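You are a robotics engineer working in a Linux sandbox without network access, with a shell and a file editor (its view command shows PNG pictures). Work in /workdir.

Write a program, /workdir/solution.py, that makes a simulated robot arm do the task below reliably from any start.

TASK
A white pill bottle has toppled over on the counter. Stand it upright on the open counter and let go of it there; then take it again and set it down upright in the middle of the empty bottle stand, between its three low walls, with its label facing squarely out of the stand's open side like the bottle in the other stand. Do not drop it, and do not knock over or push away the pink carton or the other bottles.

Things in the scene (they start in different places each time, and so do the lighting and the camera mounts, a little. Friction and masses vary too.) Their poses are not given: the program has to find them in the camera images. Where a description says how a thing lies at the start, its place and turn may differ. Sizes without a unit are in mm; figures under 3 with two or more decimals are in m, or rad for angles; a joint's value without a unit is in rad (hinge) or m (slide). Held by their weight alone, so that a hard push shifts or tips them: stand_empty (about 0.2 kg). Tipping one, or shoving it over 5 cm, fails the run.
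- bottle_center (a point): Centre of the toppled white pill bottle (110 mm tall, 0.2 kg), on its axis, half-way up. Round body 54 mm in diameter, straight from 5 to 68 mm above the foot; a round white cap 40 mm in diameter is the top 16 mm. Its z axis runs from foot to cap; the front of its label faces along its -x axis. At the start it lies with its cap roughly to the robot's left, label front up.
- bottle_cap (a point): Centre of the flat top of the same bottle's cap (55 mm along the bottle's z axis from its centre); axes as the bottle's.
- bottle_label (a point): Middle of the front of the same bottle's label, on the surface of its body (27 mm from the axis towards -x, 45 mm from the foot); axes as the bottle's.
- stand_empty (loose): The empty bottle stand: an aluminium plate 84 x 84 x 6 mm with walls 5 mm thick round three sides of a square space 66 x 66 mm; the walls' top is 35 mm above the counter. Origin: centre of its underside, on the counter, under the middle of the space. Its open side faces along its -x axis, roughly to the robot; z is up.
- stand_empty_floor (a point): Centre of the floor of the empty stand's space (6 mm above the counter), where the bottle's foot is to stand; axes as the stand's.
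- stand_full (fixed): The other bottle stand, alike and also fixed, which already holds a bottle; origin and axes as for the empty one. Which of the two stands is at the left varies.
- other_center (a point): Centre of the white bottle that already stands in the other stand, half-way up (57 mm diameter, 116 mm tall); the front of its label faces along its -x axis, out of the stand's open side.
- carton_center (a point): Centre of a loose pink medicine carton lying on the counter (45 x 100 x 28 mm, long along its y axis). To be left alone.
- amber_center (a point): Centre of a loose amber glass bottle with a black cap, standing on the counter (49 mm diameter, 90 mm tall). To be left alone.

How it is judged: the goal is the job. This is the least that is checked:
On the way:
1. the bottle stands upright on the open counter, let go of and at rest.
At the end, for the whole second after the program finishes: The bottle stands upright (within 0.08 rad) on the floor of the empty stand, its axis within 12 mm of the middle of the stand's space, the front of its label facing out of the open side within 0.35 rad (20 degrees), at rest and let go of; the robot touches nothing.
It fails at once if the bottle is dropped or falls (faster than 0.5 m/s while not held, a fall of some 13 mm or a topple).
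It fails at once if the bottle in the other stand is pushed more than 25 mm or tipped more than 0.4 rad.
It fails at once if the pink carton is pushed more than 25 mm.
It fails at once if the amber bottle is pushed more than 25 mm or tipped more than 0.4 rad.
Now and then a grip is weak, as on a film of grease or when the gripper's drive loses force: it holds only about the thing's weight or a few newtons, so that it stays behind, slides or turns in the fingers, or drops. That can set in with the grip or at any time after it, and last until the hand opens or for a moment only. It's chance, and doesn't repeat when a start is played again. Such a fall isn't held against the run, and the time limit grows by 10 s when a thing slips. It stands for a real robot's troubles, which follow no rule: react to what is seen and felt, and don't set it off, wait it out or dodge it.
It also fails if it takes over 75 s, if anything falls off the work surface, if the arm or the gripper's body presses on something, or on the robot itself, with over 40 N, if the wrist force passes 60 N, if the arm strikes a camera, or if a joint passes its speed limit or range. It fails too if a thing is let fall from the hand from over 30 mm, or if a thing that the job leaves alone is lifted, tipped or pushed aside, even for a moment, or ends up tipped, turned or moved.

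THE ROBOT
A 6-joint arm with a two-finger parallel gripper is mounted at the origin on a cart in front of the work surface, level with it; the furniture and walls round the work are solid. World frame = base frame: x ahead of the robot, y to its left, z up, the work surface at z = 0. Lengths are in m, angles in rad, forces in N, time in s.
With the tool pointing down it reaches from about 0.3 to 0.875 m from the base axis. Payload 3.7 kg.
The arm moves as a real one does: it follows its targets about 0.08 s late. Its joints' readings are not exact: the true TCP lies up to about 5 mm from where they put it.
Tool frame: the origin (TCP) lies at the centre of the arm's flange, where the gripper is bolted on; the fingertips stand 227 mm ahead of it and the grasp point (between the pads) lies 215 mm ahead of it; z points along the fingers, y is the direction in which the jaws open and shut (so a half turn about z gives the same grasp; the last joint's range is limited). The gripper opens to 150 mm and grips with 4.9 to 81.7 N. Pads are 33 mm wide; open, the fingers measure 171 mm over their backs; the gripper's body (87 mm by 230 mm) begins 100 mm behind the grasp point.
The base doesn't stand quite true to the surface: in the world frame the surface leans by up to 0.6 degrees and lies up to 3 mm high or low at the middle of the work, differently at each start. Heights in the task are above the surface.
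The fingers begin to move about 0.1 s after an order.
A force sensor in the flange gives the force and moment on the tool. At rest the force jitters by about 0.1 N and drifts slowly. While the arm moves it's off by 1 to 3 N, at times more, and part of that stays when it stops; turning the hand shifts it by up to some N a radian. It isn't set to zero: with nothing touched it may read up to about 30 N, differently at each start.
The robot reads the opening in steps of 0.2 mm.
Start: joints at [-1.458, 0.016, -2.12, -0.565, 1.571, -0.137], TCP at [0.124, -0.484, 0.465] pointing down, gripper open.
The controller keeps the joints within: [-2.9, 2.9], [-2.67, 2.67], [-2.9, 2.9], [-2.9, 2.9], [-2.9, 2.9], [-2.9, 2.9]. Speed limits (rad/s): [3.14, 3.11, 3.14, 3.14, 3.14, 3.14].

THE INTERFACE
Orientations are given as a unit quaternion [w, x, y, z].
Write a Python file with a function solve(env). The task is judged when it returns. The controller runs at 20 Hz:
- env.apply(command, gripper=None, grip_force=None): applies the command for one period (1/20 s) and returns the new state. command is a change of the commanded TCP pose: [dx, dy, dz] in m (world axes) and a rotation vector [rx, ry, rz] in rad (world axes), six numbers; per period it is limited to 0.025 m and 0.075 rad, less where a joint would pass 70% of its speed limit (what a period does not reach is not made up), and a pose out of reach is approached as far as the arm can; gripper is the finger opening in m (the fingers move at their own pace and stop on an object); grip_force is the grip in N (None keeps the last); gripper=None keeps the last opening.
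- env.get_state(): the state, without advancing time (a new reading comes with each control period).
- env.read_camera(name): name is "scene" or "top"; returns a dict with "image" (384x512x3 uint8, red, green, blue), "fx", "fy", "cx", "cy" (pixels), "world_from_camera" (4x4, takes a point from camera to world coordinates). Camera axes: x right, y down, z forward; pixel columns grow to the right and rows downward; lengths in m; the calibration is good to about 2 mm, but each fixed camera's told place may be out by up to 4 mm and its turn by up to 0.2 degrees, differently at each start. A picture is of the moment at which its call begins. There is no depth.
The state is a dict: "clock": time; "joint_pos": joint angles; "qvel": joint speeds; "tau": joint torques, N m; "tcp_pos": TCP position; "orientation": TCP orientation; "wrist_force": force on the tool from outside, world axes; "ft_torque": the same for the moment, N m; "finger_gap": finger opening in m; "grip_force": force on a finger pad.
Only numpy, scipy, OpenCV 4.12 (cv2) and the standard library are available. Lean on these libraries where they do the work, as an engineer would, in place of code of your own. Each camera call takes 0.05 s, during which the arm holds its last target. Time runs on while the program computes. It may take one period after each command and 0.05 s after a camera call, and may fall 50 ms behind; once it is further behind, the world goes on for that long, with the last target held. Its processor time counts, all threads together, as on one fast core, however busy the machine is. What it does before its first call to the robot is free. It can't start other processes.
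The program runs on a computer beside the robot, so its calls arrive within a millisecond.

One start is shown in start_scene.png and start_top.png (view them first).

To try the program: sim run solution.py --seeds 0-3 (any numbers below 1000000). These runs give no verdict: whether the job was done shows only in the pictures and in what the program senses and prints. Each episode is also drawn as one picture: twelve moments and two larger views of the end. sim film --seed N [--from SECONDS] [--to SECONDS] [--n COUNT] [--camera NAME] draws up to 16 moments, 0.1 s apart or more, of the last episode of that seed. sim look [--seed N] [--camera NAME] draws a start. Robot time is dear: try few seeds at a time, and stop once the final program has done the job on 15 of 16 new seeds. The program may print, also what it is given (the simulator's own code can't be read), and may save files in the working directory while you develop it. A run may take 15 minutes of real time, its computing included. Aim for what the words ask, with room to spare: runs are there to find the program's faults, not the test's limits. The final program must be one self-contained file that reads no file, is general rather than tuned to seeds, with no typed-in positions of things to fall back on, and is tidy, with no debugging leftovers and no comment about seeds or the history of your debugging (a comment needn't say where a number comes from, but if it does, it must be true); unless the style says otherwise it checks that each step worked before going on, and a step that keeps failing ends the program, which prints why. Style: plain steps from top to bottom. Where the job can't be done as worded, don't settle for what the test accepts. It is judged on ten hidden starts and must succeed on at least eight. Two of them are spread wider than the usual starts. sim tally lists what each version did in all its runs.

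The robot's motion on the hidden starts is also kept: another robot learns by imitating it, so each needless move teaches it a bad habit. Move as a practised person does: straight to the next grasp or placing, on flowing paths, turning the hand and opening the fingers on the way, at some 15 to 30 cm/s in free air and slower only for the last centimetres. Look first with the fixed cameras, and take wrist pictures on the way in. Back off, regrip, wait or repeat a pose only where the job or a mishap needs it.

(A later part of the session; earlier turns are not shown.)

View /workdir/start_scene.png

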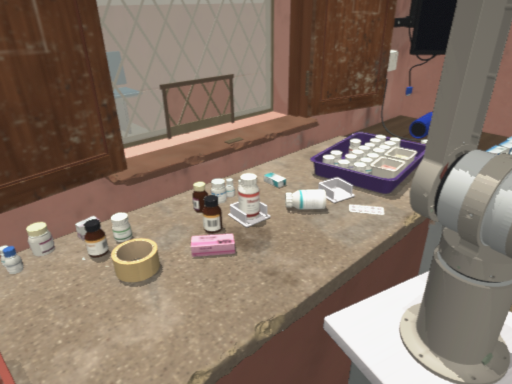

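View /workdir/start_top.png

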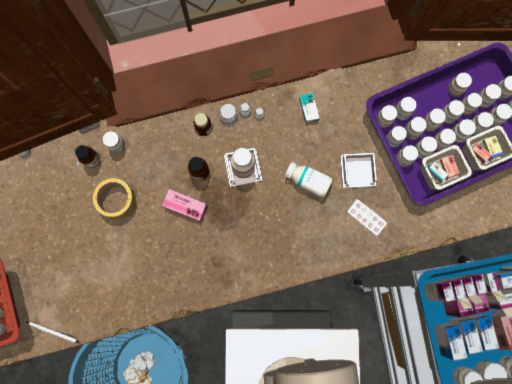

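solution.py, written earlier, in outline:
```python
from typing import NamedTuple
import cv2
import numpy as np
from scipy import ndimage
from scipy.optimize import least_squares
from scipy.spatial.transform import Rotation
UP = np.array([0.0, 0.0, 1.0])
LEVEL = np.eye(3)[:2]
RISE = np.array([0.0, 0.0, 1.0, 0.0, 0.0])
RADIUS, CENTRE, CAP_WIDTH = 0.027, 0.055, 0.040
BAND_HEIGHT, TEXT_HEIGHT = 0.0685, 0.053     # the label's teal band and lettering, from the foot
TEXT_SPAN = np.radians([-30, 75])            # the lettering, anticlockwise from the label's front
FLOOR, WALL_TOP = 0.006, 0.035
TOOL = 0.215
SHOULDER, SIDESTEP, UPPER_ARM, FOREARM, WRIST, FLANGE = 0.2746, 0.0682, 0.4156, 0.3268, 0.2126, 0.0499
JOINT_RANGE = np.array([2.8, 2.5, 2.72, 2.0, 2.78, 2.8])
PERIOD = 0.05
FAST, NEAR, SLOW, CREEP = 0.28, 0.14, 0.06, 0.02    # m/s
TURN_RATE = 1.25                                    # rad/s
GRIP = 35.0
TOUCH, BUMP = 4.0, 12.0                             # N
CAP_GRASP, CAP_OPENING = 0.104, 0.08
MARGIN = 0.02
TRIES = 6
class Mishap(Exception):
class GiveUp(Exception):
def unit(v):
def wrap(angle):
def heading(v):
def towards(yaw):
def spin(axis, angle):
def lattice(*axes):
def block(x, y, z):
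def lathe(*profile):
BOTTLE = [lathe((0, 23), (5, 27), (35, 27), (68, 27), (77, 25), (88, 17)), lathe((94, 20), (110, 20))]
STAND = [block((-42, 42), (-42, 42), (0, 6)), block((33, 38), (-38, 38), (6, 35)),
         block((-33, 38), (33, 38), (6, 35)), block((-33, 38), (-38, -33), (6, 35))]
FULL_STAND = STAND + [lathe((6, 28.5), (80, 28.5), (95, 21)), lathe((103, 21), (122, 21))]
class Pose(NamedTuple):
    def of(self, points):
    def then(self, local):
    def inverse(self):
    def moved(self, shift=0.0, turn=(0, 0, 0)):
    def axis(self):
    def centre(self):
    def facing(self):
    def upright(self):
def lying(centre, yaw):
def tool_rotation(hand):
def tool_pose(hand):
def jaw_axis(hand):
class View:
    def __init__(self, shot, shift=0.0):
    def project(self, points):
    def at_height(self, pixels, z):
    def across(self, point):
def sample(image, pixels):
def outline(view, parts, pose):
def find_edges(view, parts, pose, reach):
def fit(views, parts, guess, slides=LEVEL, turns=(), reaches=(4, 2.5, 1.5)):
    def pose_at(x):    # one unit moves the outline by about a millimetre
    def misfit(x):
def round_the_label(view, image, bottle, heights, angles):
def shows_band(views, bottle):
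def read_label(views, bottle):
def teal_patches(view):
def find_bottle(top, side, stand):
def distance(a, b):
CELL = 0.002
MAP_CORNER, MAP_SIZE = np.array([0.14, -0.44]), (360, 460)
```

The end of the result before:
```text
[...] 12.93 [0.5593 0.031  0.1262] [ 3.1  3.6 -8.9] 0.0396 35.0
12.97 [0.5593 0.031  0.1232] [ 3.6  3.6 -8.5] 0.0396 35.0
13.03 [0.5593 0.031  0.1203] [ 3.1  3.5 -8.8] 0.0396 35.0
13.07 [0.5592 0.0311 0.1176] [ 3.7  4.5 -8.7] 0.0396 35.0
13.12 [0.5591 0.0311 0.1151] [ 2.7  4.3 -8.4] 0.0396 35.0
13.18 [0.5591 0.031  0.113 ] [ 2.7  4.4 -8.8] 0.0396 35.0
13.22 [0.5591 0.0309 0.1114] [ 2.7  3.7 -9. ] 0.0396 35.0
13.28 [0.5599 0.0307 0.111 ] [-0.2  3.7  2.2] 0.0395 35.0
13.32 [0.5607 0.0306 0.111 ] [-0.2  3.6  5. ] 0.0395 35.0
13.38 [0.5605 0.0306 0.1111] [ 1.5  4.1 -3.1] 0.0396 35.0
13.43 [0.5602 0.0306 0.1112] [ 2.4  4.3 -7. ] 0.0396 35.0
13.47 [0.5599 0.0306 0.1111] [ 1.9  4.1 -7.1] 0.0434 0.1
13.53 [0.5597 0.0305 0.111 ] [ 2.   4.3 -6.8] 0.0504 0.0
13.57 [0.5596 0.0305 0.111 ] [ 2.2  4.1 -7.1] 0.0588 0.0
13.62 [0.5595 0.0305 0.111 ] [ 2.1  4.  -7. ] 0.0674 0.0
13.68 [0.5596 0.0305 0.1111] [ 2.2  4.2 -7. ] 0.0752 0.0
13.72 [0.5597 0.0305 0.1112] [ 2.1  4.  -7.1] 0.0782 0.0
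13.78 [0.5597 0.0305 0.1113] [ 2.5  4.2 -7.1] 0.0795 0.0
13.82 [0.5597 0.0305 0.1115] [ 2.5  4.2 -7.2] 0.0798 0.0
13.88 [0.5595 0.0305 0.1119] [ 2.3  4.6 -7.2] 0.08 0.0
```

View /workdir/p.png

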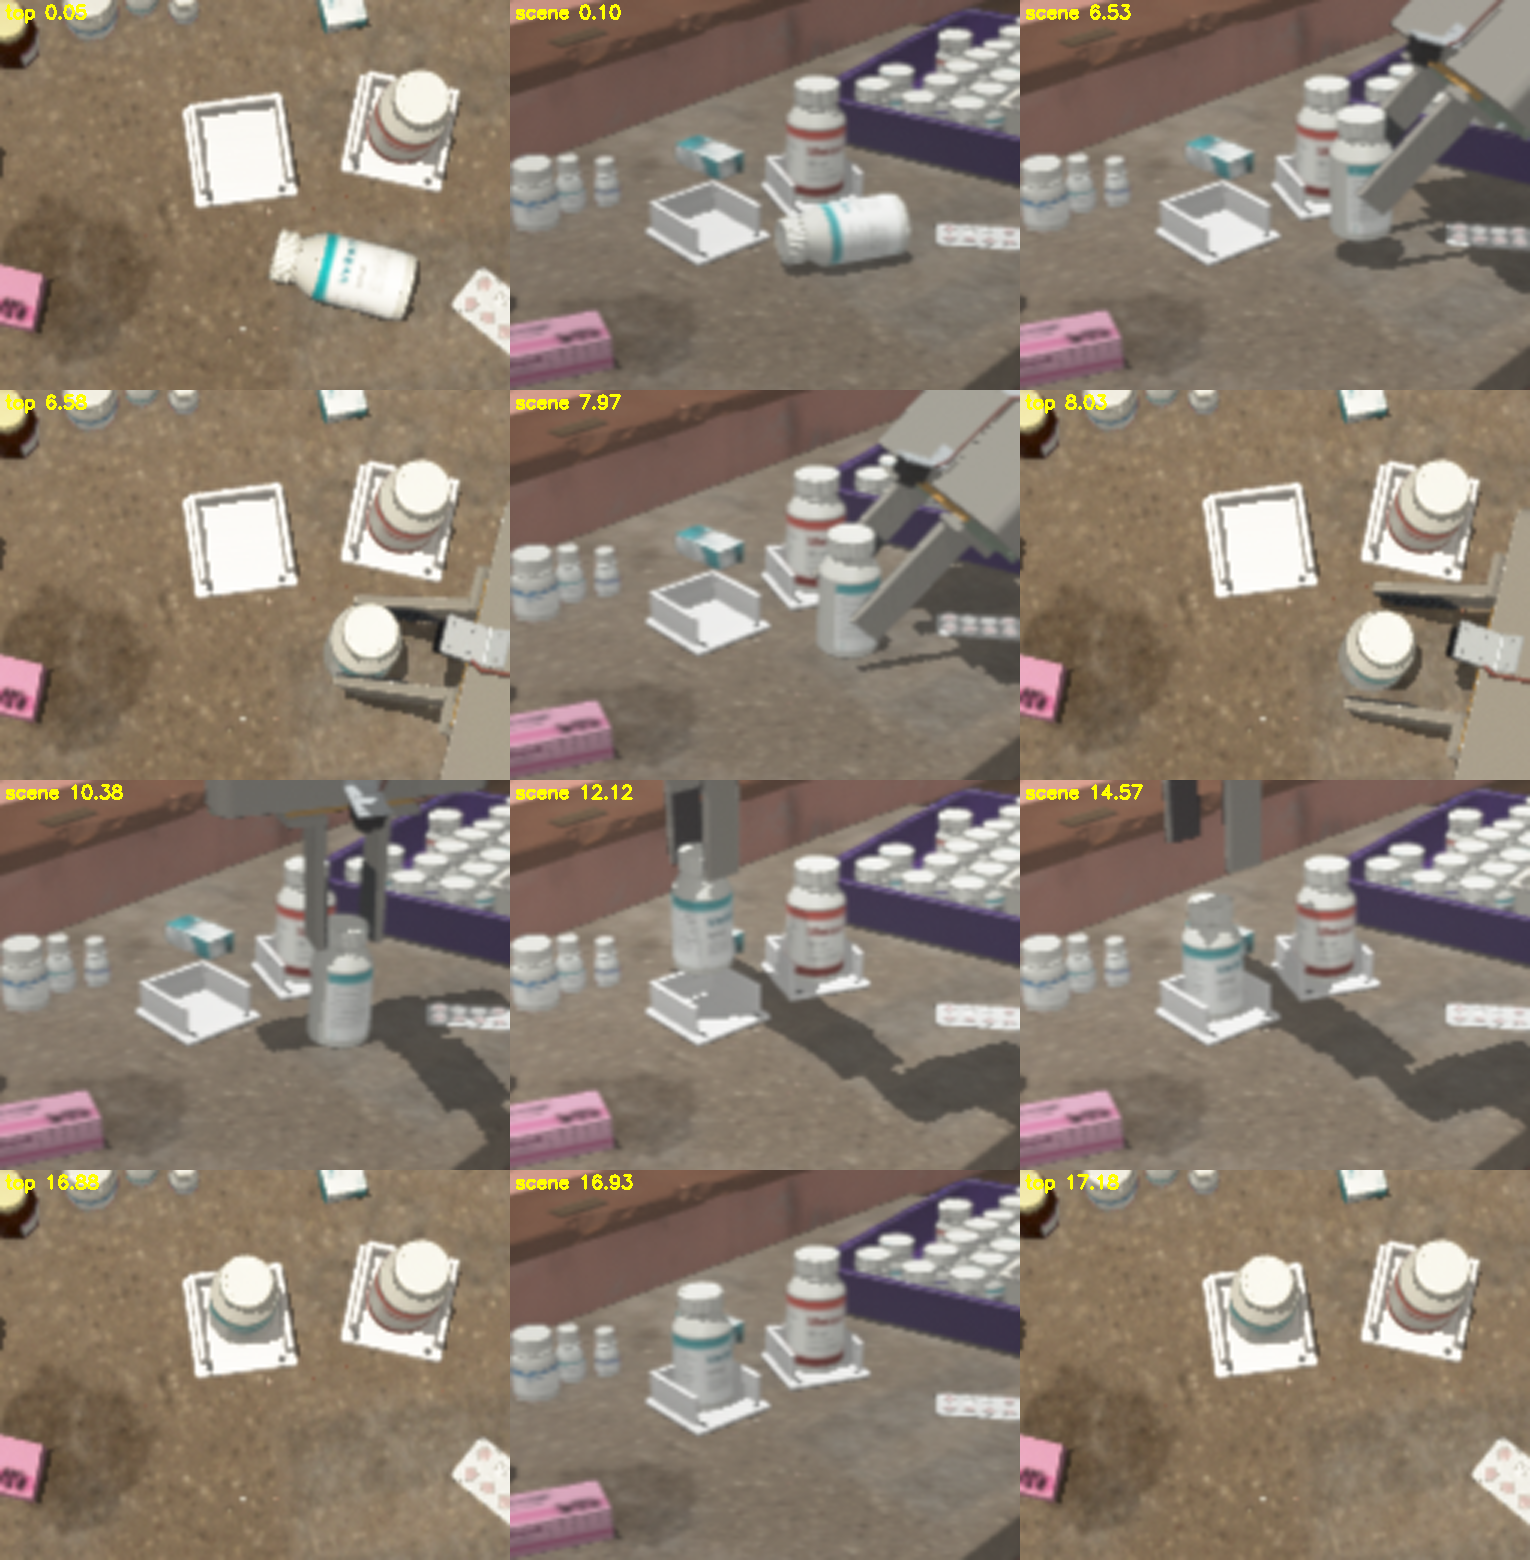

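```bash
cd /workdir; cat > spin_tail.py <<'E'

def put_in_stand(arm,cameras,counter,bottle):
    load=tool_pose(arm.hand).inverse().then(bottle); h=arm.hand.copy(); out=[]
    g=np.r_[.36,.2,.15,0.9,0]
    arm.travel([(h+.05*RISE,NEAR),(g,FAST)])
    for y in np.linspace(.9,6.0,12):
        g[3]=y; arm.travel([(g.copy(),NEAR)]); arm.pause(2)
        v=cameras.side(bottle.pos); p=tool_pose(arm.hand).then(load); out.append((v.shot,v.eye,p.rot.as_quat(),p.pos))
    _pk.dump(out,open('/workdir/data/spin.pkl','wb'))
    g[2]=h[2]; arm.lower(g,.006); arm.release(.08)
    raise GiveUp('spin done')
E
cat solution.py wrap_tail.py spin_tail.py > dev2.py; sim run dev2.py --seeds 2
cat > t5.py <<'E'
from solution import *
import pickle
rows=[];acc=0;W=0;T=[]
A=np.radians(np.arange(-180,180,.25));Z=np.arange(.08,0,-.0005)
for shot,eye,q,p in pickle.load(open('data/spin.pkl','rb')):
    v=View(shot); v.eye=eye; b=Pose(Rotation.from_quat(q),p)
    b,sh=fit([v],BOTTLE,b,[v.across(p),UP]); print(round(b.facing,2),sh,(b.pos-p)*1000)
    ch=[round_the_label(v,v.rgb[...,k],b,Z,A) for k in range(3)]; im=np.dstack([c[0] for c in ch]); w=np.maximum(ch[0][1]-.5,0)**2
    acc=acc+im*w[:,None]; W=W+w
    c=v.project(b.centre).astype(int); T.append(cv2.resize(shot['image'][c[1]-35:c[1]+35,c[0]-20:c[0]+20],None,fx=6,fy=6,interpolation=cv2.INTER_CUBIC))
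im=np.uint8(acc/W[:,None]); im=cv2.resize(im,None,fx=1,fy=2)
for a in range(0,360,30): cv2.putText(im,'|%d'%(a-180),(a*4,15),0,.5,(255,0,0))
cv2.imwrite('p.png',np.vstack([im,np.hstack(T[:6]),np.hstack(T[6:])])[...,::-1])
E
python3 t5.py
```

View /workdir/p.png

```text
seed 2: ran (27.47 s, 0.53 s of it while the program computed)
  peaks (forces smoothed over 0.04 s; joint_speed as a share of its limit): {'wrist_N': 11.61, 'joint_speed': 0.45}
  printed:
          label turned 0.000 seen True
     0.57 survey pos [0.4959 0.0351 0.027 ] axis [-0.2049  0.9788  0.    ] facing -1.107 STAND pos [ 0.5959  0.0654 -0.    ] axis [0. 0. 1.] facing 2.875
     5.53 grip gap 0.0522 force 34.9 hand [0.4857 0.0841 0.03   1.7771 0.7854]
     7.58 see_in_hand pos [0.4802 0.0885 0.0242] axis [-0.005   0.0239  0.9997] facing -1.364
     8.57 lower short by -1.1 mm hand [ 0.4767  0.0846  0.0502  1.7771 -0.7854]
          offset [ 4.164  -0.4103  0.    ]
     9.07 stand_up pos [0.4774 0.0915 0.    ] axis [0. 0. 1.] facing -1.364
    11.32 grip gap 0.0393 force 34.8 hand [0.4774 0.0915 0.104  3.3479 0.    ]
          offset [ 4.2759 -0.9446  0.    ]
    11.38 take_by_cap pos [0.4775 0.091  0.    ] axis [0. 0. 1.] facing -1.364
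    25.77 lower short by 2.1 mm hand [0.3605 0.1999 0.1061 6.     0.    ]
    Stopped: spin done.
    end 26.18
    /workdir/logs/1799219745_1474.pkl
seed 2 drawn, picture: /workdir/pics/film_15_2.png
1 run
2.47 0.7217391304347827 [1.04883895 2.49714203 2.86284144]
2.93 0.7982456140350878 [1.2499389  2.97593349 2.44314907]
-2.89 0.7391304347826086 [1.18133897 2.81260643 1.54825979]
-2.42 0.7652173913043478 [0.89131699 2.12210378 0.64454324]
-1.96 0.7368421052631579 [0.48156908 1.14655008 0.14355167]
-1.49 0.7304347826086957 [0.18571002 0.44215013 0.02574968]
-1.03 0.7652173913043478 [-0.17091427 -0.4069235   0.43391231]
-0.57 0.6929824561403509 [-0.39811579 -0.94785923  0.94159811]
-0.1 0.7739130434782608 [-0.66219048 -1.57658491  1.59320325]
0.36 0.7478260869565218 [-0.56225399 -1.33864982  1.38331888]
0.82 0.6754385964912281 [-0.34474849 -0.82079898  2.33959102]
1.29 0.7739130434782608 [0.01337983 0.03185554 2.89826969]
```

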